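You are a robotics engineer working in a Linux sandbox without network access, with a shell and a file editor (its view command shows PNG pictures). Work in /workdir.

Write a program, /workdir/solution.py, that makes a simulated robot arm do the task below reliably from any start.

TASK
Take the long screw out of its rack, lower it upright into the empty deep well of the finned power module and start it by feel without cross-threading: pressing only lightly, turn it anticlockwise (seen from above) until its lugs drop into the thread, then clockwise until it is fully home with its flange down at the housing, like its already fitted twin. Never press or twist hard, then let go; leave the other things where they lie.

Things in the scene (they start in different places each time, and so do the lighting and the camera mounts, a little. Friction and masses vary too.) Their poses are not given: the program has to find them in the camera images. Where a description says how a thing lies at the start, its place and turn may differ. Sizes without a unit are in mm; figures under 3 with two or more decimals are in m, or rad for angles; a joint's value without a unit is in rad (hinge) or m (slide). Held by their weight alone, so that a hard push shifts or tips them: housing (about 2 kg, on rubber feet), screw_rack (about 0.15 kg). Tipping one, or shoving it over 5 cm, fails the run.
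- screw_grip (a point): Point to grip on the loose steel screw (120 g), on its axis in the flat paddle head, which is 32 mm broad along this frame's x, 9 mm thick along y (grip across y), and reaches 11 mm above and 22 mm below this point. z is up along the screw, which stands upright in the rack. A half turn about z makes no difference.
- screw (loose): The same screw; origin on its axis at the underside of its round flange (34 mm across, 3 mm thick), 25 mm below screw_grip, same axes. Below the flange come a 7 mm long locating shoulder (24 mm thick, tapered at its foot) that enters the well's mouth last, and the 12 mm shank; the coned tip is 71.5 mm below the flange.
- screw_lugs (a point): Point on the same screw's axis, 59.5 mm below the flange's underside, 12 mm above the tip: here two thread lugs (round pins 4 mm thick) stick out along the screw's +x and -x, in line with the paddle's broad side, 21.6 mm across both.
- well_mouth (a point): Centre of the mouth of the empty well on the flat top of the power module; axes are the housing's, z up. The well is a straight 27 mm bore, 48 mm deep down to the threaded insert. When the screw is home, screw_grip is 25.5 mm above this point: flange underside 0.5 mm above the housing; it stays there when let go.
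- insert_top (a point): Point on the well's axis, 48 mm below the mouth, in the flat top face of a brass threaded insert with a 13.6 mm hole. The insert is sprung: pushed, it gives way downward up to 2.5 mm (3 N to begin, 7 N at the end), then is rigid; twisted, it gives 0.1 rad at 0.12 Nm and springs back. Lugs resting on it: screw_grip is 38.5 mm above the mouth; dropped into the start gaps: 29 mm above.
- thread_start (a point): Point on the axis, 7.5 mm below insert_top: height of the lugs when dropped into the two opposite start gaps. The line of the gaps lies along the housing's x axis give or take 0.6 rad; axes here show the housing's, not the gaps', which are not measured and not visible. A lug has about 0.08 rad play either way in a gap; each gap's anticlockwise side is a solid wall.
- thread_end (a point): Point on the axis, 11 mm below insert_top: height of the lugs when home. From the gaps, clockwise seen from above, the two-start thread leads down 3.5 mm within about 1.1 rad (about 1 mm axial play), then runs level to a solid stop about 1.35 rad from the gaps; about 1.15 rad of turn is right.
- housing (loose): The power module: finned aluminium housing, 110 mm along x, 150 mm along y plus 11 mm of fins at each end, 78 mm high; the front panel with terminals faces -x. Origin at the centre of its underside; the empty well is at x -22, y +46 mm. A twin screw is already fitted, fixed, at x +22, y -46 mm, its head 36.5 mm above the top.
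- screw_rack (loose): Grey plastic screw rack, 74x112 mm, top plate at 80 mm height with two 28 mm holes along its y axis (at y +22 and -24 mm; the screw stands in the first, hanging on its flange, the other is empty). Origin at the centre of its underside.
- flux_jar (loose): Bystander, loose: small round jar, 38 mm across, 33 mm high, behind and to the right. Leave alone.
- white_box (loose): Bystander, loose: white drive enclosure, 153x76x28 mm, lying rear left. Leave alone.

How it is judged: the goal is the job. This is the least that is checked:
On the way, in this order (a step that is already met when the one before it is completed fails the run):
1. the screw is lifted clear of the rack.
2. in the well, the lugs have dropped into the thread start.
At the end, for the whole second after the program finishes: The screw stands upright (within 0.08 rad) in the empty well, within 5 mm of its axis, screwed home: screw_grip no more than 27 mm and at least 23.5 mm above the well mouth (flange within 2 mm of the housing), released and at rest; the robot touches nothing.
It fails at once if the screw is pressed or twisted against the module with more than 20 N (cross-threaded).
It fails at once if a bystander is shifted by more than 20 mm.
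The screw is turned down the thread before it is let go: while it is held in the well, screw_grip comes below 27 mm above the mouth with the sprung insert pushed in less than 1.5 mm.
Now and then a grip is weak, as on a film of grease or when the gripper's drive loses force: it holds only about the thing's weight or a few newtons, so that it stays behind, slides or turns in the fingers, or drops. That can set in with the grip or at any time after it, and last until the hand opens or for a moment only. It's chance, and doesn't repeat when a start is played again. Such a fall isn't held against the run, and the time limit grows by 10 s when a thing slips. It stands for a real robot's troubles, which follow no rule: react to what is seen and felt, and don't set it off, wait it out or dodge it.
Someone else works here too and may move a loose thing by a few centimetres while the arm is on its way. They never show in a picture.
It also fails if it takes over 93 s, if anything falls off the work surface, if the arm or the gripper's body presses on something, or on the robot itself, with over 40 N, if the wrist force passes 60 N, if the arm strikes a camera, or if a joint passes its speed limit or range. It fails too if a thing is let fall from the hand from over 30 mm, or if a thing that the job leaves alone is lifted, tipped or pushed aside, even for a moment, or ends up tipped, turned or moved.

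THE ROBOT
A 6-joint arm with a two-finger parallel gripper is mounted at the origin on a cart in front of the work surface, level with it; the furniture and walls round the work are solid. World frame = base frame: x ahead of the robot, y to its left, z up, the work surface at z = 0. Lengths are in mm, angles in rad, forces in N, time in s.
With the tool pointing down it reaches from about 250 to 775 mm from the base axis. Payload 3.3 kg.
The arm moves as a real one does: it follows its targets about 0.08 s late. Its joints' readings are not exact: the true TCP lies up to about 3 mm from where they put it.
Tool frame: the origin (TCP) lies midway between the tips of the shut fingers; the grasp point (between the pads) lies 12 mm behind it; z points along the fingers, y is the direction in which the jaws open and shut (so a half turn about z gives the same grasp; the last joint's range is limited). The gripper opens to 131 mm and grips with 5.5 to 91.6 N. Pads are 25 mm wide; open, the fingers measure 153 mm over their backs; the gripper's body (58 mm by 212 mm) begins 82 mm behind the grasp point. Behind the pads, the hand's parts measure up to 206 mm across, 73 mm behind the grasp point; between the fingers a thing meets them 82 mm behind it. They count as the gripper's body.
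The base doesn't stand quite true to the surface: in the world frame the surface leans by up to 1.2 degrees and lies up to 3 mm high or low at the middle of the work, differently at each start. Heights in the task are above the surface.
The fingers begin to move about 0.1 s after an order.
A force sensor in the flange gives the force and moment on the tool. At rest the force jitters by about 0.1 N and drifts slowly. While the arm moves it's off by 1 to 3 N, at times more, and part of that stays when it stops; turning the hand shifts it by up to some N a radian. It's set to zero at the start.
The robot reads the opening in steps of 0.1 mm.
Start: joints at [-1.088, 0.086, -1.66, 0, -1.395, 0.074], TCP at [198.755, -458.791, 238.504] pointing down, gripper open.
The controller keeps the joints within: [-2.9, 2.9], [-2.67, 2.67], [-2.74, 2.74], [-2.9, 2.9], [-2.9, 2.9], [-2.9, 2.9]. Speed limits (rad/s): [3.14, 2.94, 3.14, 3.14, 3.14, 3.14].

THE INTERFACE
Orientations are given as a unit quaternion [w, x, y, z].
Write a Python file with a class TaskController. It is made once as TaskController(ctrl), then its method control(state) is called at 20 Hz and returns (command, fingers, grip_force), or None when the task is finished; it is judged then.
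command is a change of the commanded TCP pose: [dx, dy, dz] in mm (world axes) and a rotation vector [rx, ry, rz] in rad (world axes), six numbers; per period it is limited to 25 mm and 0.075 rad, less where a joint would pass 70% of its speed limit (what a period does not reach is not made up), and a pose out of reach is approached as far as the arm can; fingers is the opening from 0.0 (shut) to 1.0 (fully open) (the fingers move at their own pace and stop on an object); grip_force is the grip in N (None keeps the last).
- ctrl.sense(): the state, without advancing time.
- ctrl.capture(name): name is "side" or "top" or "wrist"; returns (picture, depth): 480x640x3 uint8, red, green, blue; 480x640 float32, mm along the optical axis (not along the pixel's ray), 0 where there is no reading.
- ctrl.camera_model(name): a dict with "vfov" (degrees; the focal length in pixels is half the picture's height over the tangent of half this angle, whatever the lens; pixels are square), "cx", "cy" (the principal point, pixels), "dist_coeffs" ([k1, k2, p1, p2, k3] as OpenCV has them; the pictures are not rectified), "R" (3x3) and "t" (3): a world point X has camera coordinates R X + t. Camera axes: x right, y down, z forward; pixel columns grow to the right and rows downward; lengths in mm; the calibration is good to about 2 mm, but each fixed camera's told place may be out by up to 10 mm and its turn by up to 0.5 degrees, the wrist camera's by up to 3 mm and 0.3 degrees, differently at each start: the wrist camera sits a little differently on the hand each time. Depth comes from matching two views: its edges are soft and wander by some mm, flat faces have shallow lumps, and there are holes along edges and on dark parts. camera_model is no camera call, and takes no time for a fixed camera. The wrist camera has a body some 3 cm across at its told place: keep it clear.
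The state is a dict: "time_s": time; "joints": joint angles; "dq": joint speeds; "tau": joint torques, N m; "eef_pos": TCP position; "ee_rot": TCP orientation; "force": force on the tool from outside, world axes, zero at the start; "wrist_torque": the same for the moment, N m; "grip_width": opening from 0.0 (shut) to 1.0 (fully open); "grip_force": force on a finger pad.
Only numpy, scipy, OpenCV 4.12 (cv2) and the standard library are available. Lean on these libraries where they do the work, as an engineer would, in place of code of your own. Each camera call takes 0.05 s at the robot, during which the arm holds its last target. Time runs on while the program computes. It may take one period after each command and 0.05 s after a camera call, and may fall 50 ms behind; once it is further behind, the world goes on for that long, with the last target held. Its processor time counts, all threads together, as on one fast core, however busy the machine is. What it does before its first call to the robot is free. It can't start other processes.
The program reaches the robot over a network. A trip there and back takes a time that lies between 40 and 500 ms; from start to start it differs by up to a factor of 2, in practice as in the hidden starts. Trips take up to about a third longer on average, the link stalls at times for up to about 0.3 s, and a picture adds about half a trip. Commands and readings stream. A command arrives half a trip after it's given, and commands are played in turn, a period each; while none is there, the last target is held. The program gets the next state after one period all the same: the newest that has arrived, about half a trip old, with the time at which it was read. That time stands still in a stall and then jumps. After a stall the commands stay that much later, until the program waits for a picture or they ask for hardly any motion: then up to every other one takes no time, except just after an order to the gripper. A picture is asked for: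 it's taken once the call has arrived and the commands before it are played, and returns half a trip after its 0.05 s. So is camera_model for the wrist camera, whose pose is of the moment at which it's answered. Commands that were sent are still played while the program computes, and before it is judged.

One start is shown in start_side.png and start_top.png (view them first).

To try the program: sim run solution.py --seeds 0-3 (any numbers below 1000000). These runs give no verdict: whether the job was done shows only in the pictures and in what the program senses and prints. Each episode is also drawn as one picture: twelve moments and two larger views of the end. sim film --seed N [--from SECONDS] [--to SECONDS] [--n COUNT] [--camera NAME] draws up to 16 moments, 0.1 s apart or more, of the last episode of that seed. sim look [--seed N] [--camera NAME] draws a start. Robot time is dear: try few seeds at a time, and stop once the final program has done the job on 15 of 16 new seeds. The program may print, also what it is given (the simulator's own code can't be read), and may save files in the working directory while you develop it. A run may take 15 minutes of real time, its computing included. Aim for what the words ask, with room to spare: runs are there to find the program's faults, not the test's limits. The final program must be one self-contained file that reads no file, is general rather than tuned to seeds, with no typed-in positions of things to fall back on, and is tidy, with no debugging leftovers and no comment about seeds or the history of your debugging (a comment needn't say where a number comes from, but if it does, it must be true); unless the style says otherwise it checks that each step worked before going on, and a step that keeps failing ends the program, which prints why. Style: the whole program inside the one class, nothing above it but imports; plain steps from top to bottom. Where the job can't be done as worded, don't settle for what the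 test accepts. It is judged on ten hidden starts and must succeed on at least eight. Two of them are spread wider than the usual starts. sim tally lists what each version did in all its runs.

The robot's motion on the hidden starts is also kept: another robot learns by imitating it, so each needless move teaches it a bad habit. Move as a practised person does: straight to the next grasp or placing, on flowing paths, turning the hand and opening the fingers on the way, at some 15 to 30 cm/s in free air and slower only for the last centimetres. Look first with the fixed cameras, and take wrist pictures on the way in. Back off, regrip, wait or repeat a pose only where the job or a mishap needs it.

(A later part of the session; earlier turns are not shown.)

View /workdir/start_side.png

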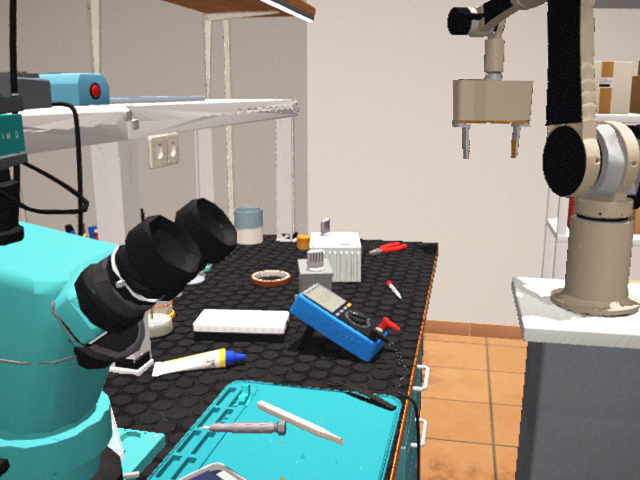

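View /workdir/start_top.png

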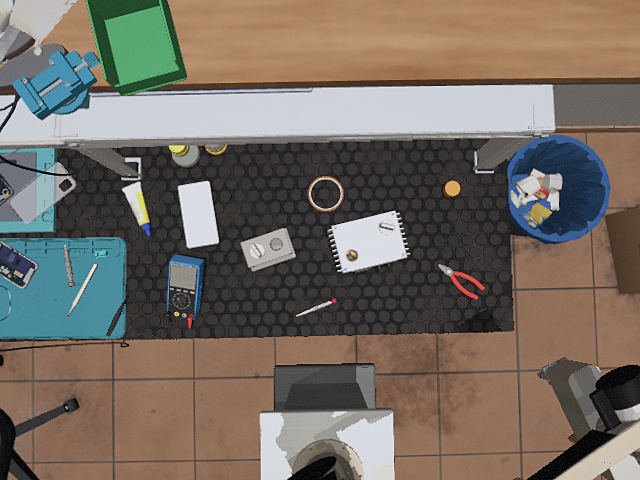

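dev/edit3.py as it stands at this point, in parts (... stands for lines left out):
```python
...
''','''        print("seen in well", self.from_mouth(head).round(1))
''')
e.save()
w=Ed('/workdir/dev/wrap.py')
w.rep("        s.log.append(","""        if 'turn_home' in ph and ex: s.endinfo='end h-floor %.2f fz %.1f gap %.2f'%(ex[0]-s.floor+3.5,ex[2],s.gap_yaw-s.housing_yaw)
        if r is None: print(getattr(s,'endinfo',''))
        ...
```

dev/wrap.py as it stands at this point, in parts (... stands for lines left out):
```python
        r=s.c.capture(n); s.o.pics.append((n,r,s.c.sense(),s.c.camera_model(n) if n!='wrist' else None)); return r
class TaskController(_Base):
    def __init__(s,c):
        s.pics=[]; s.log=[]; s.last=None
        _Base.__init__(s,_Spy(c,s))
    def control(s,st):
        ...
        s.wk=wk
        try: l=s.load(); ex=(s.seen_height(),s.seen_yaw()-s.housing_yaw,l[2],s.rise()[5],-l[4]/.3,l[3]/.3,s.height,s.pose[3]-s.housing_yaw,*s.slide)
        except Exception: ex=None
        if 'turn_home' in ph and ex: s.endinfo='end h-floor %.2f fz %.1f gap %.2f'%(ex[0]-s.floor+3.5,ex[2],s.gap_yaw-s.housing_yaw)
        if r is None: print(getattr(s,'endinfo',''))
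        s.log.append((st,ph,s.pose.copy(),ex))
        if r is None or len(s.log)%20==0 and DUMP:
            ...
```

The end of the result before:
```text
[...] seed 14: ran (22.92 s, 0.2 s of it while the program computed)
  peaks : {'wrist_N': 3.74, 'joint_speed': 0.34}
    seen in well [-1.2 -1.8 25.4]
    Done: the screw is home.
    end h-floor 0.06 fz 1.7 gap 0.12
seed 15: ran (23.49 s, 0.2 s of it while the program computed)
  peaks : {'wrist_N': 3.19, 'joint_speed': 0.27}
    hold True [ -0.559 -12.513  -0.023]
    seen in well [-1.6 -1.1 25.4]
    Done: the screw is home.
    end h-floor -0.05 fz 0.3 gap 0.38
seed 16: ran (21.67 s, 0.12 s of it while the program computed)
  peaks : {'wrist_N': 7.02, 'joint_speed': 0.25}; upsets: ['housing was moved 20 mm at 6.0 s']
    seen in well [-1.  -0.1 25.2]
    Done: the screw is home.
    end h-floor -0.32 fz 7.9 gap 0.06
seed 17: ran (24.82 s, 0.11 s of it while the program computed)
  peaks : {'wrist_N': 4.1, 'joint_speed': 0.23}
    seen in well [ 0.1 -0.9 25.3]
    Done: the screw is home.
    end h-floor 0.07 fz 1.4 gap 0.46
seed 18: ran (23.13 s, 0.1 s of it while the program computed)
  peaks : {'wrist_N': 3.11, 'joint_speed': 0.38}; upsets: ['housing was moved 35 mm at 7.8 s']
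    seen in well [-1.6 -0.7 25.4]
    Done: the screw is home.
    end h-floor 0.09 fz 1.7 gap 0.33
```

```bash
cd /workdir; cat > dev/edit4.py <<'E'
from ed import Ed
e=Ed()
e.between("    def see_hold","    def see_well",'''    def see_hold(self):
        """Fits the screw's outline to the points between the pads; False if it is not there."""
        near, self.weakened = self.near, False
        points = near[(abs(near[..., 1]) < 2.2) & (abs(near[..., 0]) < 45) & (abs(near[..., 2] - 25) < 70)][:, ::2]
        head = points[(abs(points[:, 0]) < 8) & (points[:, 1] < 5), 1]
        if self.lost() or len(head) < 30:
            return False
        shank_shows = self.seen_height() > self.TIP - 10

        def misfit(p):
            cos, sin = np.cos(p[2]), np.sin(p[2])
            x, z = ((points - p[:2]) @ [[cos, sin], [-sin, cos]]).T
            top = np.hypot(z + self.HEAD_TOP, np.maximum(abs(x) - 15.3, 0))
            edge = np.hypot(x - 15.3, np.maximum(abs(z - 5) - 16, 0))
            shank = np.hypot(x - 5.3, np.maximum(abs(z - 69) - 9, 0))
            return np.min([top, edge, shank] if shank_shows else [top, edge], axis=0)

        fits = [least_squares(misfit, [0, np.median(head) + self.HEAD_TOP, pitch], loss="arctan", f_scale=1.5,
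                              x_scale=[1, 1, 0.02], max_nfev=15) for pitch in (0, -0.1, 0.1)]
        x, z, pitch = min(fits, key=lambda fit: fit.cost).x
        if abs(z + 12) > 1.5 or abs(x) > 1.5 or abs(pitch) > 0.015: print("hold", shank_shows, np.round([x, z, pitch], 3))
        if shank_shows:
            self.set_hold(np.array([x, 0, z]), pitch if abs(pitch) > 0.015 else 0.0)
        elif np.hypot(x - self.hold[0], z - self.hold[2]) > 1.5:
            self.set_hold(np.array([x, 0, z]), self.hold_pitch)
        return True

''')
e.s=e.s.replace("see_hold(keep=True)","see_hold()")
e.rep("twin, well, hold = self.twin, self.well, self.hold\n","twin = self.twin\n")
e.rep('''            if np.linalg.norm(self.well - well) < 2 and np.linalg.norm(self.hold - hold) < 2:
                break
            yaw = self.entry_yaw()
            self.screw = self.in_well(self.RESTING, yaw)
''','''            yaw = self.entry_yaw()
            self.screw = self.in_well(self.RESTING, yaw)
            if np.linalg.norm((self.in_well(self.TIP + 5, yaw) - self.pose) * [1, 1, 1, 30, 80]) < 2:
                break
        else:
            return False
''')
e.rep("self.floor = rest - (self.RESTING - self.DROPPED)","self.floor = rest + 0.25 - (self.RESTING - self.DROPPED)")
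e.save()
E
cd dev; python3 edit4.py; cd ..
cat > dev/inj.py <<'E'
_W=TaskController
MODE={30:'lower',31:'search',32:'home',33:'offset',34:'drop',35:'liftweak',36:'press'}.get(SEED%100,'drop')
class TaskController(_W):
    on=None; done=False
    def control(s,st):
        if MODE=='liftweak' and s.holding and not s.done:
            st=dict(st); st['grip_force']=6 if s.pose[2]>s.screw[2]+3 else st['grip_force']; s.on=1
        if MODE=='liftweak' and s.on and not s.holding: s.done=True
        r=_W.control(s,st)
        if r is None or s.done: return r
        ph=s.last
        if s.on is None:
            if (MODE=='lower' and 'press_on' in ph or MODE=='search' and 'turn_to_gap' in ph and s.yaw>s.entry_yaw()+.15
                or MODE=='home' and 'turn_home' in ph and s.yaw<s.gap_yaw-.4 or MODE=='press' and 'follow' in ph
                or MODE=='drop' and ph=='bring_into_well/move' and np.linalg.norm(s.pose[:2]-s.screw[:2])>40+(SEED*37)%130):
                s.on=st['time_s']; print('  inject',MODE,s.on)
            if MODE=='offset' and ph.endswith('enter_well/wrist_picture'):
                s.on=1; s.twin0=s.twin.copy()
        if MODE=='offset':
            return r
        if s.on is not None and MODE!='liftweak':
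            if r[1]>0: s.done=True
            elif MODE=='drop': return r[0],(13/131 if st['time_s']<s.on+.5 else 0),r[2]
            else: return r[0],9.7/131,r[2]
        return r
    def see_well(s,c):
        r=_W.see_well(s,c)
        if MODE=='offset' and not s.done: s.well=s.well+[0,20,0]; s.done=True; print('  inject offset')
        return r
E
EXTRA=dev/inj.py dev/run.sh 30 31 32 33 35 36 | grep -v -e drawn -e printed | sed 's/(forces.*limit)//'
```

```text
seed 30: ran (27.09 s, 0.15 s of it while the program computed)
  peaks : {'wrist_N': 4.72, 'joint_speed': 0.24}
      inject lower 10.9917
      11.24 WEAK start_thread/press_on_insert 0.0 [445. -58. 116.]
      13.99 weak-end let_go/wait_for_fingers 0.0 [446. -58.  97.]
    seen in well [11.   8.8 36.9]
    Trying again: the insert was not felt
    seen in well [ 1.6  0.6 25.3]
    Done: the screw is home.
    end h-floor -0.02 fz 0.8 gap -0.28
seed 31: ran (23.17 s, 0.2 s of it while the program computed)
  peaks : {'wrist_N': 7.44, 'joint_speed': 0.36}; upsets: ['housing was moved 18 mm at 6.3 s']
      inject search 12.975
      13.23 WEAK start_thread/turn_to_gap 0.0 [490.  75. 104.]
    hold False [-5.8000e-02 -2.0354e+01 -2.0000e-03]
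      14.38 weak-end let_go/wait_for_fingers 0.0 [490.  75.  97.]
    seen in well [-0.5  1.5 28.6]
    Trying again: the screw slid in the fingers
    seen in well [ 0.8  0.1 25.2]
    Done: the screw is home.
    end h-floor 0.44 fz 7.0 gap -0.14
seed 32: ran (23.88 s, 0.11 s of it while the program computed)
  peaks : {'wrist_N': 3.1, 'joint_speed': 0.42}
      inject home 19.075
      19.35 WEAK turn_home 0.5 [545. 167.  97.]
      20.95 weak-end let_go/wait_for_fingers 0.1 [544. 167.  94.]
    seen in well [ 1.2 -0.  25.3]
    Done: the screw is home.
    end h-floor -0.36 fz 1.2 gap 0.36
seed 33: ran (23.63 s, 0.15 s of it while the program computed)
  peaks : {'wrist_N': 10.71, 'joint_speed': 0.39}; upsets: ['housing was moved 18 mm at 7.3 s']
      inject offset
    seen in well [-1.2 -0.2 25.3]
    Done: the screw is home.
    end h-floor -0.01 fz 0.5 gap -0.34
seed 35: ran (25.86 s, 0.16 s of it while the program computed)
  peaks : {'wrist_N': 3.86, 'joint_speed': 0.46}; upsets: ['housing was moved 22 mm at 10.7 s']
      5.29 WEAK bring_into_well/move 6 [ 388. -187.   90.]
      6.01 weak-end bring_into_well/put_back/move 35.0 [ 390. -187.  102.]
    Trying again: the screw slipped in the fingers
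    seen in well [-1.9 -1.5 25.3]
    Done: the screw is home.
    end h-floor 0.02 fz -0.0 gap -0.33
seed 36: ran (23.64 s, 0.1 s of it while the program computed)
  peaks : {'wrist_N': 9.0, 'joint_speed': 0.21}
      inject press 16.8083
      17.05 WEAK start_thread/follow_drop 5.6 [410. -92. 104.]
    hold False [-3.150e+00 -1.059e+01 -4.000e-03]
      20.61 weak-end let_go/wait_for_fingers 0.1 [411. -93.  95.]
    seen in well [ 0.7  1.8 25.4]
    Done: the screw is home.
    end h-floor 0.23 fz 1.4 gap 0.36
```

```bash
cd /workdir; sed -i 's/APPROACH_GAP = 42.0/APPROACH_GAP = 52.0/' solution.py; EXTRA=dev/inj.py dev/run.sh 34 37 | grep -v -e printed | sed 's/(forces.*limit)//'
```

```text
seed 34: ran (14.53 s, 0.06 s of it while the program computed)
  peaks : {'wrist_N': 2.88, 'joint_speed': 0.2}
      inject drop 7.1083
      7.46 WEAK bring_into_well/move 0.0 [479.  12. 219.]
      8.16 weak-end let_go/wait_for_fingers 0.0 [ 468. -113.  213.]
    Stopped: the screw is not to be seen
seed 34 drawn, picture: /workdir/pics/film_68_34.png
seed 37: ran (12.42 s, 0.06 s of it while the program computed)
  peaks : {'wrist_N': 2.86, 'joint_speed': 0.19}
      inject drop 5.9167
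      6.13 WEAK bring_into_well/move 0.1 [499.  -8. 218.]
      6.88 weak-end let_go/wait_for_fingers 0.0 [412.  92. 196.]
    Stopped: the screw is not to be seen
seed 37 drawn, picture: /workdir/pics/film_69_37.png
```

View /workdir/pics/film_68_34.png

View /workdir/pics/film_69_37.png

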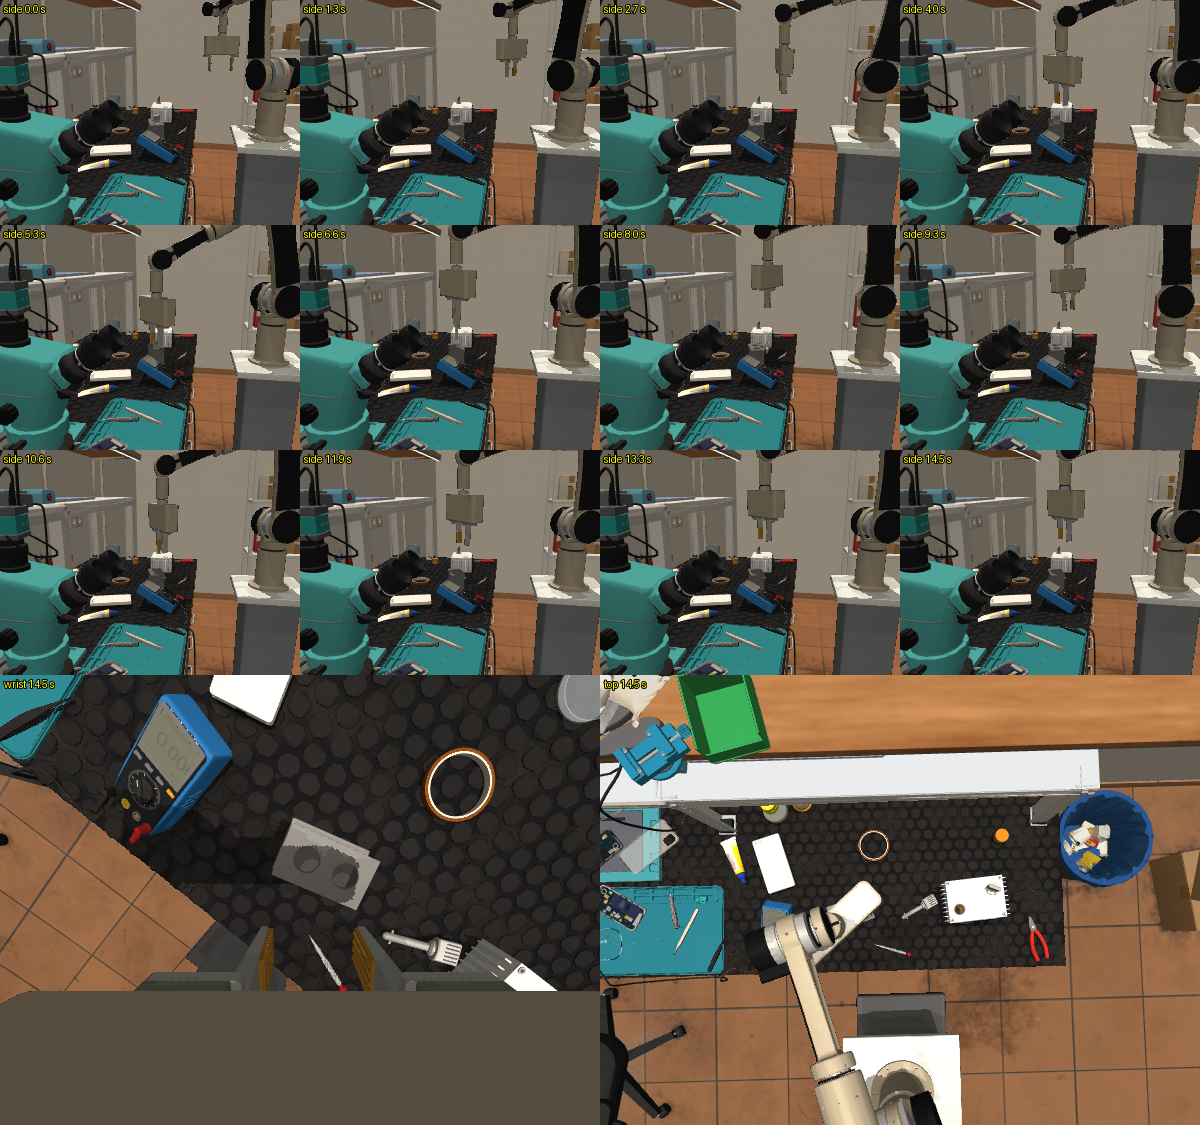

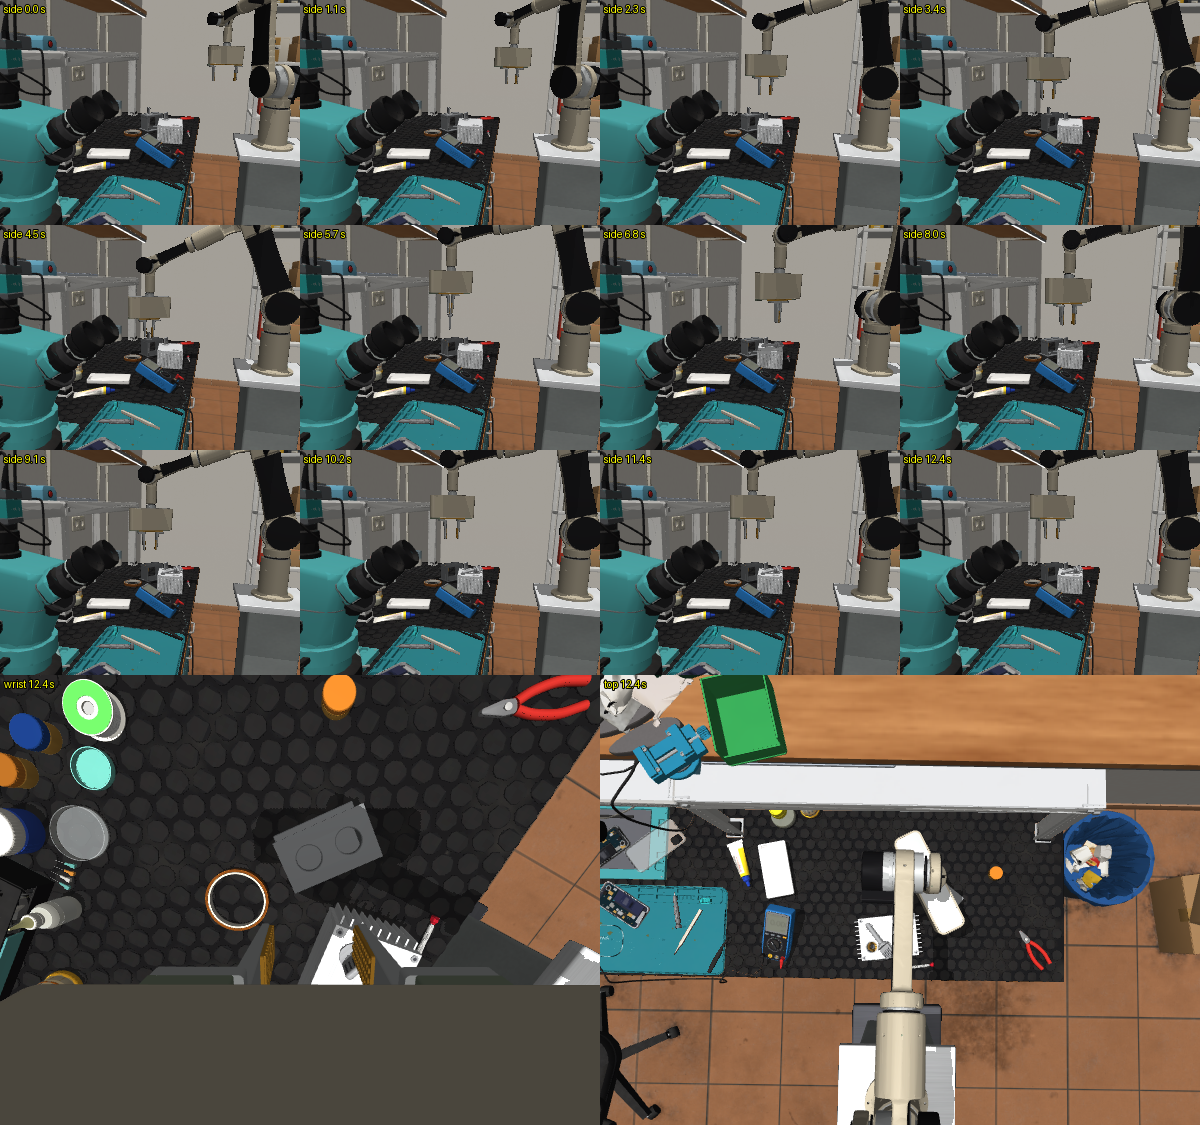

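```bash
cd /workdir; cat > dev/edit5.py <<'E'
from ed import Ed
e=Ed()
e.between("            if turned and self.is_home():","    def failed",'''            if turned:
                if self.is_home():
                    print("Done: the screw is home.")
                    return
                self.mishap, self.gap_yaw = "the screw is not home", None
            print("Trying again:", self.mishap)
        raise RuntimeError("too many mishaps, the last: " + self.mishap)

''')
e.between("    def find_screw","    def bring_into_well",'''    def find_screw(self):
        """Looks at the screw from just above; from higher up if it is not where expected."""
        self.gap = self.APPROACH_GAP
        for back, up in ((20, 65), (45, 125), (20, 65)):
            view = self.beside(self.screw, back, up)
            rise = self.screw[2] + 45 - self.pose[2]
            yield from self.move([self.beside(self.pose, up=rise), view] if rise > 5 else [view])
            seen = self.see_screw((yield from self.wrist_picture()))
            if seen is not None:
                self.screw = seen
                if up < 100:
                    return
            elif up > 100:
                break
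        raise RuntimeError("no upright screw is to be seen; if it has fallen over, it cannot be gripped")

    def grasp(self):
        aside = np.linalg.norm(self.screw[:2] - self.pose[:2])
        above = [self.beside(self.screw, up=up) for up in ((55, 30) if aside > 30 else (35,))]
        if not (yield from self.move([*above, self.screw], speed=150, guard=10)):
            return self.failed("the fingers met something on the way down")
        self.gap = 0.0
        yield from self.wait_for_fingers()
        self.holding, self.weakened = abs(self.width() - self.HEAD_THICK) < 2.5, False
        return self.holding or self.failed("the fingers did not close on the screw's head")

''')
e.rep('''            return (yield from self.put_back(rack))
        for _ in range(4):
''','''            return (yield from self.put_back(rack))
        self.screw = self.in_well(self.RESTING, self.entry_yaw())
        for _ in range(4):
''')
e.between("    def put_back","    def find_well",'''    def put_back(self, rack):
        """Hangs a weakly held screw in its rack again; a lost one is sought where it can have dropped in."""
        if not self.lost():
            yield from self.wrist_picture()
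            if self.see_hold():
                yield from self.move([self.beside(rack, up=1.5)], speed=60, guard=5)
        elif np.linalg.norm(self.state["eef_pos"][:2] - self.well[:2]) < 50:
            self.screw = self.in_well(self.RESTING, self.entry_yaw())
        return self.failed("the screw slipped in the fingers")

''')
e.rep('''    def start_thread(self):''','''    def enter_well(self):
        """Brings the tip to the mouth, makes sure that the mouth is still there, and lowers the screw."""
        for _ in range(3):
            above = self.in_well(self.TIP + 5, self.entry_yaw())
            rise = np.clip(np.linalg.norm(above[:2] - self.pose[:2]) - 8, 0, 18)
            if not (yield from self.move([self.beside(above, up=rise), above], speed=150)):
                return False
            cloud = yield from self.wrist_picture()
            unmoved = any(np.linalg.norm(head[:2] - self.twin) < 2.5 for head in self.see_heads(cloud))
            if not (self.see_hold() and (unmoved or self.see_well(cloud))):
                return False
            error = self.in_well(self.TIP + 5, self.entry_yaw()) - self.pose
            if np.linalg.norm(error * [1, 1, 1, 30, 80]) < 2.5:
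                break
        else:
            return False
        self.screw = self.in_well(self.RESTING, self.entry_yaw())
        self.begin_feeling(readings=2)
        while self.height > self.TIP - 3:
            if self.push() > 3 or self.lost():
                return False
            yield self.sink(15 if self.height > self.TIP + 2 else 6, lead=5 if self.seen_height() > self.TIP + 4 else 3)
        while not (yield from self.move([self.in_well(self.RESTING + 13, self.entry_yaw())], speed=70, end_speed=15,
                                        guard=5, stop=lambda: self.weakened)):
            if not self.weakened:
                return False
            yield from self.wrist_picture()
            if not self.see_hold():
                return False
        self.begin_feeling()
        return True

    def start_thread(self):''')
e.rep('''    def begin_feeling(self):
        self.zero = np.median(self.loads, axis=0)
''','''    def begin_feeling(self, readings=16):
        self.zero = np.median(list(self.loads)[-readings:], axis=0)
''')
e.rep("if self.push() < 1.8 or self.rise()[2] < -3.3:","if self.push() < (3.2 if self.rise()[2] < -3.3 else 1.8):")
e.rep('''            if self.lost() or (self.push() > 5 and left > 2.5):
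                break
            self.yaw += np.clip(gap_yaw - self.yaw, -0.03, 0.03)
            sure = left < 6
            yield self.sink(6 if not sure else 16 if self.height > self.floor + 0.8 else 2, lead=6 if sure else 3)
''','''            blocked = self.push() > 4.5
            if self.lost() or (blocked and abs(self.seen_yaw() - gap_yaw) < 0.03):
                break
            self.yaw += np.clip(gap_yaw - self.yaw, -0.03, 0.03)
            if left > 6:
                yield self.sink(0 if blocked else 7, lead=3)
            else:
                yield self.sink(16 if self.height > self.floor + 0.8 else 2, lead=6)
''')
e.rep("self.from_mouth(self.screw)[:2]) < 20","self.from_mouth(self.screw)[:2]) < 1")
e.rep("turn = self.square * Rotation.from_euler(\"ZYX\", np.c_[yaw, poses[:, 4], np.full(len(yaw), np.pi)])",
      "upright = Rotation.from_euler(\"ZYX\", np.c_[yaw, poses[:, 4], np.full(len(yaw), np.pi)])\n        turn = Rotation.from_rotvec(self.hand_tilt) * upright")
e.rep("level = np.clip((pos[:, 2] + 220 - self.shelf_under) / 18, 0, 1)","level = np.clip((self.heights(poses) + 208 - self.shelf_under) / 18, 0, 1)")
e.rep('''        self.pose = np.array(pose, float)
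''','''        self.pose = np.array(pose, float)
        self.hand_tilt += np.clip(self.square.as_rotvec() - self.hand_tilt, -0.002, 0.002)
''')
e.rep('''        self.camera_error = np.zeros(3)
''','''        self.hand_tilt = np.zeros(3)          # follows that turn gradually
        self.camera_error = np.zeros(3)
        self.housing_yaw = None
''')
e.rep('''tolerances)

    def square_up(self):
        self.square = Rotation.from_rotvec([self.surface[1], -self.surface[0], 0])
''','''tolerances)
        self.square = Rotation.from_rotvec(np.clip([self.surface[1], -self.surface[0], 0], -0.025, 0.025))
''')
e.between("        self.screw = np.array([*self.on_surface(rack","    def see_heads",'''        twin = housing[1].mean(0)
        self.place_well(self.on_surface(2 * np.array(housing[2]) - twin, self.HOUSING_TOP), twin)
        grip = self.on_surface(rack[1].mean(0), self.RACK_TOP + self.FLANGE)
        handy = (self.entry_yaw() + np.arctan2(grip[1], grip[0])) / 2
        self.screw = np.array([*grip, self.nearest(self.long_axis(rack[1]), handy), 0])

    def place_well(self, mouth, twin):
        """Of the housing's two yaws, keeps the one that leaves the last joint most room."""
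        line = twin - mouth[:2]
        yaw = np.arctan2(line[1], line[0]) - np.arctan2(*self.TWIN_FROM_WELL[::-1])
        handy = np.arctan2(mouth[1], mouth[0]) + self.THREAD_TURN / 2 if self.housing_yaw is None else self.housing_yaw
        self.well, self.twin, self.housing_yaw = mouth, twin, self.nearest(yaw, handy)

''')
e.rep('''    def wrap(angle, period):
        return (angle + period / 2) % period - period / 2
''','''    def nearest(yaw, to):
        """The yaw changed by half turns to lie nearest to another."""
        return to + (yaw - to + np.pi / 2) % np.pi - np.pi / 2
''')
e.rep("self.pose[3] + self.wrap(np.arctan2(y[0], -y[1]) - self.pose[3], 2 * np.pi)","self.nearest(np.arctan2(y[0], -y[1]), self.pose[3])")
e.rep("self.pose[3] + self.wrap(head[3] - self.pose[3], np.pi)","self.nearest(head[3], self.pose[3])")
e.rep('''[:2]) > 20:
            self.square_up()
''','''[:2]) > 25:
''')
e.rep('''        print("seen in well", self.from_mouth(head).round(1))
''','')
e.rep('''        if abs(z + 12) > 1.5 or abs(x) > 1.5 or abs(pitch) > 0.015: print("hold", shank_shows, np.round([x, z, pitch], 3))
''','')
e.rep('''        fits = [least_squares(misfit, [0, np.median(head) + self.HEAD_TOP, pitch], loss="arctan", f_scale=1.5,
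                              x_scale=[1, 1, 0.02], max_nfev=15) for pitch in (0, -0.1, 0.1)]
''','''        face = points[abs(points[:, 1] - np.median(head)) < 3]
        guess = [np.percentile(face[:, 0], 97) - 15.3, np.median(head) + self.HEAD_TOP] if len(face) else self.hold[::2]
        fits = [least_squares(misfit, [*guess, pitch], loss="arctan", f_scale=1.5, x_scale=[1, 1, 0.02], max_nfev=15)
                for pitch in (0, -0.1, 0.1)]
''')
i=e.s.index("        for blob in self.blobs((above < -2.5)")
e.s=e.s[:i]+'''        for blob in self.blobs((above < -2.5) & (above > -70) & around, 300):
            centre, radius = cv2.minEnclosingCircle(flat[blob].astype(np.float32))
            rim = flat[(cv2.dilate(blob.astype(np.uint8), np.ones((3, 3), np.uint8)) > 0) & face]
            if not 11 < radius < 17 or len(rim) < 50:
                continue
            x, y, radius = least_squares(lambda c: np.linalg.norm(rim - c[:2], axis=1) - c[2], [*centre, 13.5],
                                         loss="soft_l1", f_scale=0.4, max_nfev=30).x
            shift = [x, y] - self.well[:2]
            twin = [t for t in twins if abs(np.linalg.norm(t - [x, y]) - np.linalg.norm(self.TWIN_FROM_WELL)) < 6]
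            if 13 < radius < 16 and np.linalg.norm(shift) < (75 if twin else 15):
                self.place_well(np.array([x, y, plane @ [x, y, 1]]), twin[0] if twin else self.twin + shift)
                return True
        return False
'''
e.save()
w=Ed('/workdir/dev/wrap.py')
w.rep("print(getattr(s,'endinfo',''))","print(getattr(s,'endinfo',''),'| final h %.1f'%s.from_mouth(s.screw)[2],'hold',s.hinfo,'maxq6 %.2f'%max(abs(l[0]['joints'][5]) for l in s.log),'npics',len(s.pics))")
w.rep("        if 'turn_home' in ph and ex:","        if 'turn_home' in ph: s.hinfo=np.round([*s.hold[::2],s.hold_pitch],2)\n        if 'turn_home' in ph and ex:")
w.rep("s.pics=[];","s.hinfo=None; s.pics=[];")
w.save()
E
cd dev; python3 edit5.py; cd ..; cat solution.py
```

```text
from collections import deque

import cv2
import numpy as np
from scipy.interpolate import BSpline
from scipy.optimize import least_squares
from scipy.spatial.transform import Rotation


class TaskController:
    """Takes the screw from its rack, starts it in the well by feel and turns it home.

    The job is a generator that yields one command a period. A pose is
    [x, y, z, yaw, pitch] of the screw's grip point (of the grasp point while the hand is
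    empty), with the hand square to the work surface. Units are mm, rad, N and s.
    """

    DT = 0.05
    ACCEL = 600.0
    # The hand.
    OPENING = 131.0
    APPROACH_GAP = 52.0
    GRIP_FORCE = 35.0
    GRASP_POINT = np.array([0.0, 0.0, -12.0])
    FINGER_FRONT = 11.0       # tool x of the finger faces that the wrist camera sees
    SENSOR_TO_TIP = 0.30      # m, lever from the force sensor to the screw's tip
    # The things: heights above the surface.
    RACK_TOP, HOUSING_TOP = 80.0, 78.0
    TWIN_FROM_WELL = np.array([44.0, -92.0])
    # The screw: lengths from its grip point.
    HEAD_TOP, FLANGE, TIP = 11.0, 25.0, 96.5
    HEAD_THICK = 9.0
    # Heights of the grip point above the well's mouth.
    RESTING, DROPPED, HOME = 38.5, 29.0, 25.5
    GAP_RANGE, THREAD_RAMP, THREAD_TURN = 0.6, 1.1, 1.15

    def __init__(self, ctrl):
        self.ctrl = ctrl
        self.state = None
        self.gap = self.OPENING
        self.holding = False
        self.weak = False                     # the pads' force has fallen
        self.weakened = False                 # it has done so since the hold was last measured
        self.hold = self.GRASP_POINT.copy()   # the grip point in the tool frame
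        self.hold_pitch = 0.0                 # hand pitch that stands the held screw upright
        self.square = Rotation.identity()     # turns world z into the surface's normal
        self.hand_tilt = np.zeros(3)          # follows that turn gradually
        self.camera_error = np.zeros(3)
        self.housing_yaw = None
        self.shelf_edge, self.shelf_under = np.inf, np.inf
        self.gap_yaw = None                   # yaw of the thread's start gaps, once felt
        self.loads = deque(maxlen=16)         # recent force and moment readings
        self.rays = {}
        self.steps = self.job()

    def control(self, state):
        self.state = state
        self.loads.append(np.r_[state["force"], state["wrist_torque"]])
        weak = self.holding and state["grip_force"] < self.GRIP_FORCE / 2
        self.weakened, self.weak = self.weakened or (weak and not self.weak), weak
        try:
            return next(self.steps, None)
        except RuntimeError as reason:
            print("Stopped:", reason)
            return None

    # ------------------------------------------------------------------ the job

    def job(self):
        """After a mishap the hand opens, looks, and takes up the work where the screw is."""
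        self.start()
        self.survey()
        yield from self.find_screw()
        for _ in range(6):
            turned = ((yield from self.grasp())
                      and (yield from self.bring_into_well())
                      and (yield from self.start_thread())
                      and (yield from self.turn_home()))
            yield from self.let_go()
            yield from self.find_screw()
            if turned:
                if self.is_home():
                    print("Done: the screw is home.")
                    return
                self.mishap, self.gap_yaw = "the screw is not home", None
            print("Trying again:", self.mishap)
        raise RuntimeError("too many mishaps, the last: " + self.mishap)

    def failed(self, why):
        self.mishap = why
        return False

    def find_screw(self):
        """Looks at the screw from just above; from higher up if it is not where expected."""
        self.gap = self.APPROACH_GAP
        for back, up in ((20, 65), (45, 125), (20, 65)):
            view = self.beside(self.screw, back, up)
            rise = self.screw[2] + 45 - self.pose[2]
            yield from self.move([self.beside(self.pose, up=rise), view] if rise > 5 else [view])
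            seen = self.see_screw((yield from self.wrist_picture()))
            if seen is not None:
                self.screw = seen
                if up < 100:
                    return
            elif up > 100:
                break
        raise RuntimeError("no upright screw is to be seen; if it has fallen over, it cannot be gripped")

    def grasp(self):
        aside = np.linalg.norm(self.screw[:2] - self.pose[:2])
        above = [self.beside(self.screw, up=up) for up in ((55, 30) if aside > 30 else (35,))]
        if not (yield from self.move([*above, self.screw], speed=150, guard=10)):
            return self.failed("the fingers met something on the way down")
        self.gap = 0.0
        yield from self.wait_for_fingers()
        self.holding, self.weakened = abs(self.width() - self.HEAD_THICK) < 2.5, False
        return self.holding or self.failed("the fingers did not close on the screw's head")

    def bring_into_well(self):
        """Ends with the lugs just above the insert, or lower if they are already in it."""
        if self.is_in_well():
            self.begin_feeling()
            return True
        rack = self.screw
        travel = self.HOUSING_TOP + self.HOME + self.HEAD_TOP + 20 + self.TIP   # the tip passes over the twin
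        lifted = self.beside(rack, up=travel - self.RACK_TOP - self.FLANGE)
        view = self.well_view()
        over = self.beside(view, up=travel - self.heights(view))
        leave = lifted + (over - lifted) * min(0.5, 45 / np.linalg.norm((over - lifted)[:3]))
        if not (yield from self.move([self.beside(rack, up=80), lifted, leave, over, view],
                                     stop=lambda: self.weakened and self.pose[2] < rack[2] + 45)):
            return (yield from self.put_back(rack))
        self.screw = self.in_well(self.RESTING, self.entry_yaw())
        for _ in range(4):
            if (yield from self.find_well()) and (yield from self.enter_well()):
                return True
            if self.lost():
                return self.failed("the screw slipped out of the fingers")
            yield from self.move([self.beside(self.pose, up=max(5, view[2] - self.pose[2])), self.well_view()])
        raise RuntimeError("the screw does not go into the well")

    def put_back(self, rack):
        """Hangs a weakly held screw in its rack again; a lost one is sought where it can have dropped in."""
        if not self.lost():
            yield from self.wrist_picture()
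            if self.see_hold():
                yield from self.move([self.beside(rack, up=1.5)], speed=60, guard=5)
        elif np.linalg.norm(self.state["eef_pos"][:2] - self.well[:2]) < 50:
            self.screw = self.in_well(self.RESTING, self.entry_yaw())
        return self.failed("the screw slipped in the fingers")

    def find_well(self):
        """Measures the held screw and the well in one picture, so that camera errors cancel."""
        for retreat in (0, 25, 60, 100):
            if retreat and not (yield from self.move([self.beside(self.well_view(), back=retreat / 2, up=retreat)])):
                return False
            cloud = yield from self.wrist_picture()
            if not self.see_hold():
                return False
            found = self.see_well(cloud)
            if found and retreat > 25:
                yield from self.move([self.well_view()])
                found = self.see_well((yield from self.wrist_picture()))
            if found:
                return True
        raise RuntimeError("the well is not to be seen")

    def enter_well(self):
        """Brings the tip to the mouth, makes sure that the mouth is still there, and lowers the screw."""
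        for _ in range(3):
            above = self.in_well(self.TIP + 5, self.entry_yaw())
            rise = np.clip(np.linalg.norm(above[:2] - self.pose[:2]) - 8, 0, 18)
            if not (yield from self.move([self.beside(above, up=rise), above], speed=150)):
                return False
            cloud = yield from self.wrist_picture()
            unmoved = any(np.linalg.norm(head[:2] - self.twin) < 2.5 for head in self.see_heads(cloud))
            if not (self.see_hold() and (unmoved or self.see_well(cloud))):
                return False
            error = self.in_well(self.TIP + 5, self.entry_yaw()) - self.pose
            if np.linalg.norm(error * [1, 1, 1, 30, 80]) < 2.5:
                break
        else:
            return False
        self.screw = self.in_well(self.RESTING, self.entry_yaw())
        self.begin_feeling(readings=2)
        while self.height > self.TIP - 3:
            if self.push() > 3 or self.lost():
                return False
            yield self.sink(15 if self.height > self.TIP + 2 else 6, lead=5 if self.seen_height() > self.TIP + 4 else 3)
        while not (yield from self.move([self.in_well(self.RESTING + 13, self.entry_yaw())], speed=70, end_speed=15,
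                                        guard=5, stop=lambda: self.weakened)):
            if not self.weakened:
                return False
            yield from self.wrist_picture()
            if not self.see_hold():
                return False
        self.begin_feeling()
        return True

    def start_thread(self):
        """Rests the lugs on the insert, turns anticlockwise until they drop, and follows them down."""
        if self.height < self.RESTING - 5:
            self.floor = self.DROPPED
            return True
        self.gap_yaw = None
        if abs(self.yaw - self.entry_yaw()) > 0.1 or self.height < self.RESTING + 2:
            above = self.in_well(self.RESTING + 4, self.yaw)
            yield from self.move([above, self.in_well(self.RESTING + 4, self.entry_yaw())], speed=150)
            self.begin_feeling()
        rest = yield from self.press_on_insert()
        if rest is None:
            return self.failed("the insert was not felt")
        self.floor = rest + 0.25 - (self.RESTING - self.DROPPED)
        for _ in range(3):
            gap_yaw = yield from self.turn_to_gap()
            if gap_yaw is None:
                return self.failed("the start gaps were not felt")
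            if (yield from self.follow_drop(gap_yaw)):
                break
        else:
            return self.failed("the lugs did not drop into the thread")
        hold = self.hold
        yield from self.wrist_picture()
        if not self.see_hold() or abs(self.hold[2] - hold[2]) > 1.5:
            return self.failed("the screw slid in the fingers")
        self.gap_yaw = gap_yaw
        return True

    def press_on_insert(self):
        """Sinks until the insert's spring pushes back; gives the height at which it began to."""
        free, unloaded = self.seen_height(), []
        for _ in range(200):
            seen, push = self.seen_height(), self.push()
            if self.lost() or seen < self.RESTING - 5:
                break
            if push > 3:
                return free
            if push < 1.6:
                free = seen
                if self.RESTING + 2.5 < seen < self.RESTING + 8:
                    unloaded.append(self.state["force"][2])
                    self.zero[2] = np.median(unloaded) if len(unloaded) > 3 else self.zero[2]
            far = self.height > self.RESTING + 2
            yield self.sink(15 if far else 4 if push < 1.6 else 1.5, lead=6 if far else 3)
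        return None

    def follow_drop(self, gap_yaw):
        """Lowers the lugs to the floor of the gaps; False if they meet the insert's top again."""
        for _ in range(100):
            left = self.seen_height() - self.floor
            if left < 0.7 or (self.push() > 2.5 and left < 2.5):
                return True
            blocked = self.push() > 4.5
            if self.lost() or (blocked and abs(self.seen_yaw() - gap_yaw) < 0.03):
                break
            self.yaw += np.clip(gap_yaw - self.yaw, -0.03, 0.03)
            if left > 6:
                yield self.sink(0 if blocked else 7, lead=3)
            else:
                yield self.sink(16 if self.height > self.floor + 0.8 else 2, lead=6)
        self.height = self.floor + self.RESTING - self.DROPPED - 1.5
        return False

    def turn_to_gap(self):
        """Turns until the insert's push is gone or a lug meets the wall; gives the gaps' yaw."""
        for _ in range(300):
            if self.lost() or self.seen_yaw() > self.housing_yaw + self.GAP_RANGE + 0.2:
                break
            if self.push() < (3.2 if self.rise()[2] < -3.3 else 1.8):
                return self.seen_yaw() + 0.05
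            if self.rise()[5] < -0.07:
                return self.seen_yaw() - 0.1
            self.yaw = min(self.yaw + 0.38 * self.DT, max(self.yaw, self.seen_yaw() + 0.15))
            self.height += self.DT * 0.3 * (self.push() - np.clip(self.push(), 3.8, 6.5))
            yield self.feel_step()
        return None

    def turn_home(self):
        """Turns clockwise, sinking with the thread and yielding to any push or pull."""
        pitch = (self.DROPPED - self.HOME) / self.THREAD_RAMP
        if self.gap_yaw is None:
            self.gap_yaw = self.yaw + np.clip((self.DROPPED - self.height) / pitch, 0, self.THREAD_RAMP)
        end = self.gap_yaw - self.THREAD_TURN
        speed = 0.0
        for _ in range(200):
            if self.lost():
                return self.failed("the screw slipped out of the fingers")
            if self.rise()[5] > 0.08:
                self.yaw = self.seen_yaw() + 0.05
                yield self.feel_step()
                break
            if self.seen_yaw() < end + 0.02:
                break
            speed = min(speed + 0.15, 0.6, 0.15 + 2 * (self.yaw - end))
            step = np.clip(self.yaw - max(end, self.seen_yaw() - 0.25), 0, speed * self.DT)
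            self.yaw -= step
            if self.gap_yaw - self.yaw < self.THREAD_RAMP:
                self.height -= pitch * step
            high = self.seen_height() - self.floor + pitch * np.clip(self.gap_yaw - self.seen_yaw(), 0, self.THREAD_RAMP)
            excess = self.push() - np.clip(self.push(), -1.5, 3)
            self.height += self.DT * (0.5 * excess if excess else -np.clip(high, -1, 1))
            yield self.feel_step()
        return self.seen_height() < self.HOME + 2.5 or self.failed("the thread did not take the screw down")

    def let_go(self):
        self.gap, self.holding = self.APPROACH_GAP, False
        if self.width() > 5 and self.is_in_well():
            self.screw = self.in_well(np.clip(self.seen_height(), self.HOME, self.RESTING), self.pose[3])
        self.set_hold(self.GRASP_POINT.copy(), 0.0)
        yield from self.wait_for_fingers()

    # ------------------------------------------------------------ in the well

    def entry_yaw(self):
        """Clockwise of anywhere that the gaps can be."""
        return self.housing_yaw - self.GAP_RANGE - 0.36
< truncated lines 317-408 >
...  pos = poses[:, :3] - turn.apply(self.hold)
        camera = turn.apply(self.mount_pos)[:, 0] + 18
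        body = 29 * abs(np.cos(yaw)) + 106 * abs(np.sin(yaw)) + turn.apply([0, 0, -187])[:, 0]
        overhang = pos[:, 0] + np.maximum(camera, body) + 20 - self.shelf_edge
        level = np.clip((self.heights(poses) + 208 - self.shelf_under) / 18, 0, 1)
        angle = np.clip(overhang / 270, 0, 0.3) * level ** 2 * (3 - 2 * level)
        lean = Rotation.from_euler("y", -angle[:, None])
        pivot = np.c_[pos[:, :2], np.full(len(pos), self.HOUSING_TOP - 15)]
        return pivot + lean.apply(pos - pivot), lean * turn

    def command(self, pose):
        self.pose = np.array(pose, float)
        self.hand_tilt += np.clip(self.square.as_rotvec() - self.hand_tilt, -0.002, 0.002)
        pos, turn = self.hand_poses(self.pose[None])
        shift, spin = pos[0] - self.sent_pos, (turn[0] * self.sent_turn.inv()).as_rotvec()
        shift *= min(1, 20 / max(np.linalg.norm(shift), 1e-9))
        spin *= min(1, 0.07 / max(np.linalg.norm(spin), 1e-9))
        self.sent_pos, self.sent_turn = self.sent_pos + shift, Rotation.from_rotvec(spin) * self.sent_turn
        return np.r_[shift, spin], self.gap / self.OPENING, self.GRIP_FORCE

    def move(self, corners, speed=280.0, end_speed=0.0, guard=np.inf, stop=lambda: False):
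        """A smooth path that rounds the corners and ends on the last.

        False if it was broken off: the screw was lost, the upward force rose by `guard`, or `stop` said so.
        """
        points = np.array([self.pose, *corners])
        degree = min(2, len(corners))
        knots = np.r_[np.zeros(degree), np.linspace(0, 1, len(points) - degree + 1), np.ones(degree)]
        path = BSpline(knots, points, degree)
        u = np.linspace(0, 1, 200)
        pos, turn = self.hand_poses(path(u))
        steps = np.c_[np.diff(pos, axis=0), (turn[1:] * turn[:-1].inv()).as_rotvec() * [400, 400, 230]]
        length = np.linalg.norm(steps, axis=1) + 1e-6
        bend = np.linalg.norm(np.diff(steps / length[:, None], axis=0), axis=1) / length[1:]
        v = np.r_[0, np.clip(np.sqrt(2 * self.ACCEL / (bend + 1e-9)), 30, speed), end_speed]
        for i in range(len(length)):
            v[i + 1] = min(v[i + 1], np.sqrt(v[i] ** 2 + 2 * self.ACCEL * length[i]))
        for i in reversed(range(len(length))):
            v[i] = min(v[i], np.sqrt(v[i + 1] ** 2 + 1.4 * self.ACCEL * length[i]))
        times = np.r_[0, np.cumsum(2 * length / (v[1:] + v[:-1]))]
        plan = np.interp(np.arange(self.DT, times[-1] + self.DT, self.DT), times, u)
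        plan = np.convolve(np.pad(plan, (3, 0 if end_speed else 3), constant_values=(0, 1)), np.ones(4) / 4, "valid")
        unloaded = self.state["force"][2]
        for i, along in enumerate(plan):
            if self.state["force"][2] > unloaded + guard:
                yield self.command(self.beside(self.pose, up=self.state["eef_pos"][2] - self.sent_pos[2]))
                return False
            if self.lost() or stop():
                for braking in (-0.25, 0.25, 0.5):
                    yield self.command(path(np.interp(i + braking, np.arange(len(plan)), plan)))
                return False
            yield self.command(path(along))
        return True

    def wait_for_fingers(self):
        widths = deque(maxlen=2)
        for _ in range(40):
            if self.gap > 0 and self.width() > 20:
                return
            yield self.command(self.pose)
            widths.append(self.width())
            if self.gap == 0 and max(widths) < self.HEAD_THICK + 1:
                return

    # ------------------------------------------------------------------ seeing

    def points(self, name, model, depth):
        """The depth picture as points in the camera's frame; NaN where there is no reading."""
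        if name not in self.rays:
            f = 240 / np.tan(np.radians(model["vfov"]) / 2)
            matrix = np.array([[f, 0, model["cx"]], [0, f, model["cy"]], [0, 0, 1]])
            pixels = np.dstack(np.meshgrid(np.arange(640.0), np.arange(480.0))).reshape(-1, 1, 2)
            flat = cv2.undistortPoints(pixels, matrix, np.asarray(model["dist_coeffs"], float))
            self.rays[name] = np.dstack([flat.reshape(480, 640, 2), np.ones((480, 640))]).astype(np.float32)
        return self.rays[name] * np.where(depth > 0, depth, np.nan)[..., None]

    def wrist_picture(self):
        """World points seen by the wrist camera; self.near keeps them in the tool frame."""
        yield self.command(self.pose)
        _, depth = self.ctrl.capture("wrist")
        self.state = self.ctrl.sense()
        near = cv2.transform(self.points("wrist", self.wrist, depth), np.c_[self.mount_turn, self.mount_pos])
        self.calibrate_on_fingers(near)
        self.near = near - self.camera_error.astype(np.float32)
        turn = self.hand_turn()
        self.eye = self.state["eef_pos"] + turn.apply(self.mount_pos - self.camera_error)
        return cv2.transform(self.near, np.c_[turn.as_matrix(), self.state["eef_pos"]])

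    def calibrate_on_fingers(self, near):
        """The wrist camera's sideways error, from where it sees the open fingers."""
        if self.holding or self.width() < 25:
            return
        pads = near[(abs(near[..., 2] + 27) < 13) & (abs(near[..., 0]) < 18)]
        found = []
        for side in (1, -1):
            finger = pads[abs(pads[:, 1] * side - self.width() / 2 - 4) < 10]
            face = finger[abs(finger[:, 0]) < 6, 1]
            if len(face) < 10:
                return
            inner = np.median(face)
            front = finger[abs((finger[:, 1] - inner) * side - 5) < 2, 0]
            if len(front) < 10:
                return
            found.append([np.median(front) - self.FINGER_FRONT, inner, 0])
        self.camera_error = np.mean(found, axis=0)

    @staticmethod
    def fit_plane(points, plane, tolerances):
        """Refines z = a x + b y + c on the points that lie ever closer to it."""
        terms = np.c_[points[:, :2], np.ones(len(points))]
        for tolerance in tolerances:
            close = abs(terms @ plane - points[:, 2]) < tolerance
            if close.sum() < 100:
                break
            plane = np.linalg.lstsq(terms[close], points[close, 2], rcond=None)[0]
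        return plane

    def fit_surface(self, cloud, tolerances):
        points = cloud[::4, ::4].reshape(-1, 3)
        reach = np.linalg.norm(points[:, :2], axis=1)
        self.surface = self.fit_plane(points[(reach < 800) & (points[:, 0] > 300)], self.surface, tolerances)
        self.square = Rotation.from_rotvec(np.clip([self.surface[1], -self.surface[0], 0], -0.025, 0.025))

    def heights(self, cloud):
        return cloud[..., 2] - cloud[..., 0] * self.surface[0] - cloud[..., 1] * self.surface[1] - self.surface[2]

    def on_surface(self, xy, height):
        return np.array([*xy, self.surface @ [*xy, 1] + height])

    @staticmethod
    def blobs(mask, least):
        count, labels, stats, _ = cv2.connectedComponentsWithStats(mask.astype(np.uint8))
        return [labels == i for i in range(1, count) if stats[i, cv2.CC_STAT_AREA] >= least]

    @staticmethod
    def long_axis(xy):
        axis = np.linalg.eigh(np.cov(xy.T))[1][:, 1]
        return np.arctan2(axis[1], axis[0])

    def survey(self):
        """Finds the surface, the shelf, the screw and the well with the top camera."""
        model = self.ctrl.camera_model("top")
        for _ in range(3):
            _, depth = self.ctrl.capture("top")
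            cloud = cv2.transform(self.points("top", model, depth), np.c_[model["R"].T, -model["R"].T @ model["t"]])
            self.surface = np.zeros(3)
            self.fit_surface(cloud, (35, 15, 8, 5, 4))
            h = self.heights(cloud)
            in_reach = (cloud[..., 0] > 250) & (np.hypot(cloud[..., 0], cloud[..., 1]) < 850)
            shelf = in_reach & (h > 250) & (h < 500) & (abs(cloud[..., 1]) < 300)
            if shelf.sum() > 200:
                self.shelf_edge = np.percentile(cloud[shelf, 0], 1)
                self.shelf_under = np.median(h[shelf]) - 42
            rack, housing = [], []
            for blob in self.blobs(in_reach & (h > 60) & (h < 135), 300):
                xy, top = cloud[blob][:, :2], h[blob]
                centre, size, _ = cv2.minAreaRect(np.ascontiguousarray(xy, np.float32))
                head = xy[top > 95]
                if len(head) < 15 or np.mean(abs(top - 79) < 7) < 0.5:
                    continue
                unflat = np.mean(abs(top - 79) > 7) * 50
                rack.append((np.linalg.norm(np.sort(size) - [60, 103]) + unflat, head))
                housing.append((np.linalg.norm(np.sort(size) - [114, 155]) + unflat, head, centre))
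            if rack:
                rack, housing = min(rack, key=lambda r: r[0]), min(housing, key=lambda r: r[0])
                if rack[0] < 50 and housing[0] < 50:
                    break
        else:
            raise RuntimeError("the top camera does not show the rack with its screw and the housing")
        twin = housing[1].mean(0)
        self.place_well(self.on_surface(2 * np.array(housing[2]) - twin, self.HOUSING_TOP), twin)
        grip = self.on_surface(rack[1].mean(0), self.RACK_TOP + self.FLANGE)
        handy = (self.entry_yaw() + np.arctan2(grip[1], grip[0])) / 2
        self.screw = np.array([*grip, self.nearest(self.long_axis(rack[1]), handy), 0])

    def place_well(self, mouth, twin):
        """Of the housing's two yaws, keeps the one that leaves the last joint most room."""
        line = twin - mouth[:2]
        yaw = np.arctan2(line[1], line[0]) - np.arctan2(*self.TWIN_FROM_WELL[::-1])
        handy = np.arctan2(mouth[1], mouth[0]) + self.THREAD_TURN / 2 if self.housing_yaw is None else self.housing_yaw
        self.well, self.twin, self.housing_yaw = mouth, twin, self.nearest(yaw, handy)

    def see_heads(self, cloud):
        """Poses of the grip points of all upright screws whose heads are in full view."""
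        h = self.heights(cloud)
        heads = []
        for blob in self.blobs((h > 104) & (h < 140) & (self.near[..., 2] > 6), 150):
            points = cloud[blob]
            top = np.percentile(points[:, 2], 75)
            xy = points[points[:, 2] > top - 3, :2]
            yaw = self.long_axis(xy)
            axes = np.array([[np.cos(yaw), np.sin(yaw)], [-np.sin(yaw), np.cos(yaw)]])
            low, high = np.percentile(xy @ axes.T, [2, 98], axis=0)
            if 26 < (high - low)[0] < 36 and (high - low)[1] < 14:
                heads.append(np.array([*((low + high) / 2 @ axes), top - self.HEAD_TOP, yaw, 0]))
        return heads

    def see_screw(self, cloud):
        """The grip pose of the loose screw, upright in the rack or the well; None if not seen."""
        self.fit_surface(cloud, (25, 10, 4, 2.5))
        heads = [p for p in self.see_heads(cloud)
                 if np.linalg.norm(p[:2] - self.screw[:2]) < np.linalg.norm(p[:2] - self.twin)]
        if not heads:
            return None
        head = min(heads, key=lambda p: np.linalg.norm(p[:2] - self.screw[:2]))
        yaw = self.nearest(head[3], self.pose[3])
        if np.linalg.norm(self.from_mouth(head)[:2]) > 25:
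            return np.array([*head[:3], yaw, 0])
        ring = abs(np.linalg.norm(cloud[..., :2] - self.well[:2], axis=-1) - 25) < 4
        face = cloud[ring & (abs(cloud[..., 2] - self.well[2]) < 6)]
        if len(face) > 50:
            self.well[2] += np.median(self.square.inv().apply(face - self.well)[:, 2])
        return self.in_well(self.from_mouth(head)[2], yaw)

    def see_hold(self):
        """Fits the screw's outline to the points between the pads; False if it is not there."""
        near, self.weakened = self.near, False
        points = near[(abs(near[..., 1]) < 2.2) & (abs(near[..., 0]) < 45) & (abs(near[..., 2] - 25) < 70)][:, ::2]
        head = points[(abs(points[:, 0]) < 8) & (points[:, 1] < 5), 1]
        if self.lost() or len(head) < 30:
            return False
        shank_shows = self.seen_height() > self.TIP - 10

        def misfit(p):
            cos, sin = np.cos(p[2]), np.sin(p[2])
            x, z = ((points - p[:2]) @ [[cos, sin], [-sin, cos]]).T
            top = np.hypot(z + self.HEAD_TOP, np.maximum(abs(x) - 15.3, 0))
            edge = np.hypot(x - 15.3, np.maximum(abs(z - 5) - 16, 0))
            shank = np.hypot(x - 5.3, np.maximum(abs(z - 69) - 9, 0))
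            return np.min([top, edge, shank] if shank_shows else [top, edge], axis=0)

        face = points[abs(points[:, 1] - np.median(head)) < 3]
        guess = [np.percentile(face[:, 0], 97) - 15.3, np.median(head) + self.HEAD_TOP] if len(face) else self.hold[::2]
        fits = [least_squares(misfit, [*guess, pitch], loss="arctan", f_scale=1.5, x_scale=[1, 1, 0.02], max_nfev=15)
                for pitch in (0, -0.1, 0.1)]
        x, z, pitch = min(fits, key=lambda fit: fit.cost).x
        if shank_shows:
            self.set_hold(np.array([x, 0, z]), pitch if abs(pitch) > 0.015 else 0.0)
        elif np.hypot(x - self.hold[0], z - self.hold[2]) > 1.5:
            self.set_hold(np.array([x, 0, z]), self.hold_pitch)
        return True

    def see_well(self, cloud):
        """Fits the housing's top face and the round mouth in it; the twin gives the yaw."""
        h = self.heights(cloud)
        around = np.linalg.norm(cloud[..., :2] - self.well[:2], axis=-1) < 110
        plane = self.fit_plane(cloud[around & (abs(h - self.HOUSING_TOP) < 10)][::3],
                               self.surface + [0, 0, self.HOUSING_TOP], (10, 4, 2, 1.5))
        self.fit_surface(cloud, (10, 4, 2.5))
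        above = cloud[..., 2] - cloud[..., 0] * plane[0] - cloud[..., 1] * plane[1] - plane[2]
        eye = self.eye[2] - plane @ [*self.eye[:2], 1]
        flat = self.eye[:2] + (cloud[..., :2] - self.eye[:2]) * (eye / (eye - above))[..., None]
        twins = [p[:2] for p in self.see_heads(cloud) if np.linalg.norm(p[:2] - self.twin) < 70]
        face = abs(above) < 2.5
        for blob in self.blobs((above < -2.5) & (above > -70) & around, 300):
            centre, radius = cv2.minEnclosingCircle(flat[blob].astype(np.float32))
            rim = flat[(cv2.dilate(blob.astype(np.uint8), np.ones((3, 3), np.uint8)) > 0) & face]
            if not 11 < radius < 17 or len(rim) < 50:
                continue
            x, y, radius = least_squares(lambda c: np.linalg.norm(rim - c[:2], axis=1) - c[2], [*centre, 13.5],
                                         loss="soft_l1", f_scale=0.4, max_nfev=30).x
            shift = [x, y] - self.well[:2]
            twin = [t for t in twins if abs(np.linalg.norm(t - [x, y]) - np.linalg.norm(self.TWIN_FROM_WELL)) < 6]
            if 13 < radius < 16 and np.linalg.norm(shift) < (75 if twin else 15):
                self.place_well(np.array([x, y, plane @ [x, y, 1]]), twin[0] if twin else self.twin + shift)
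                return True
        return False
```

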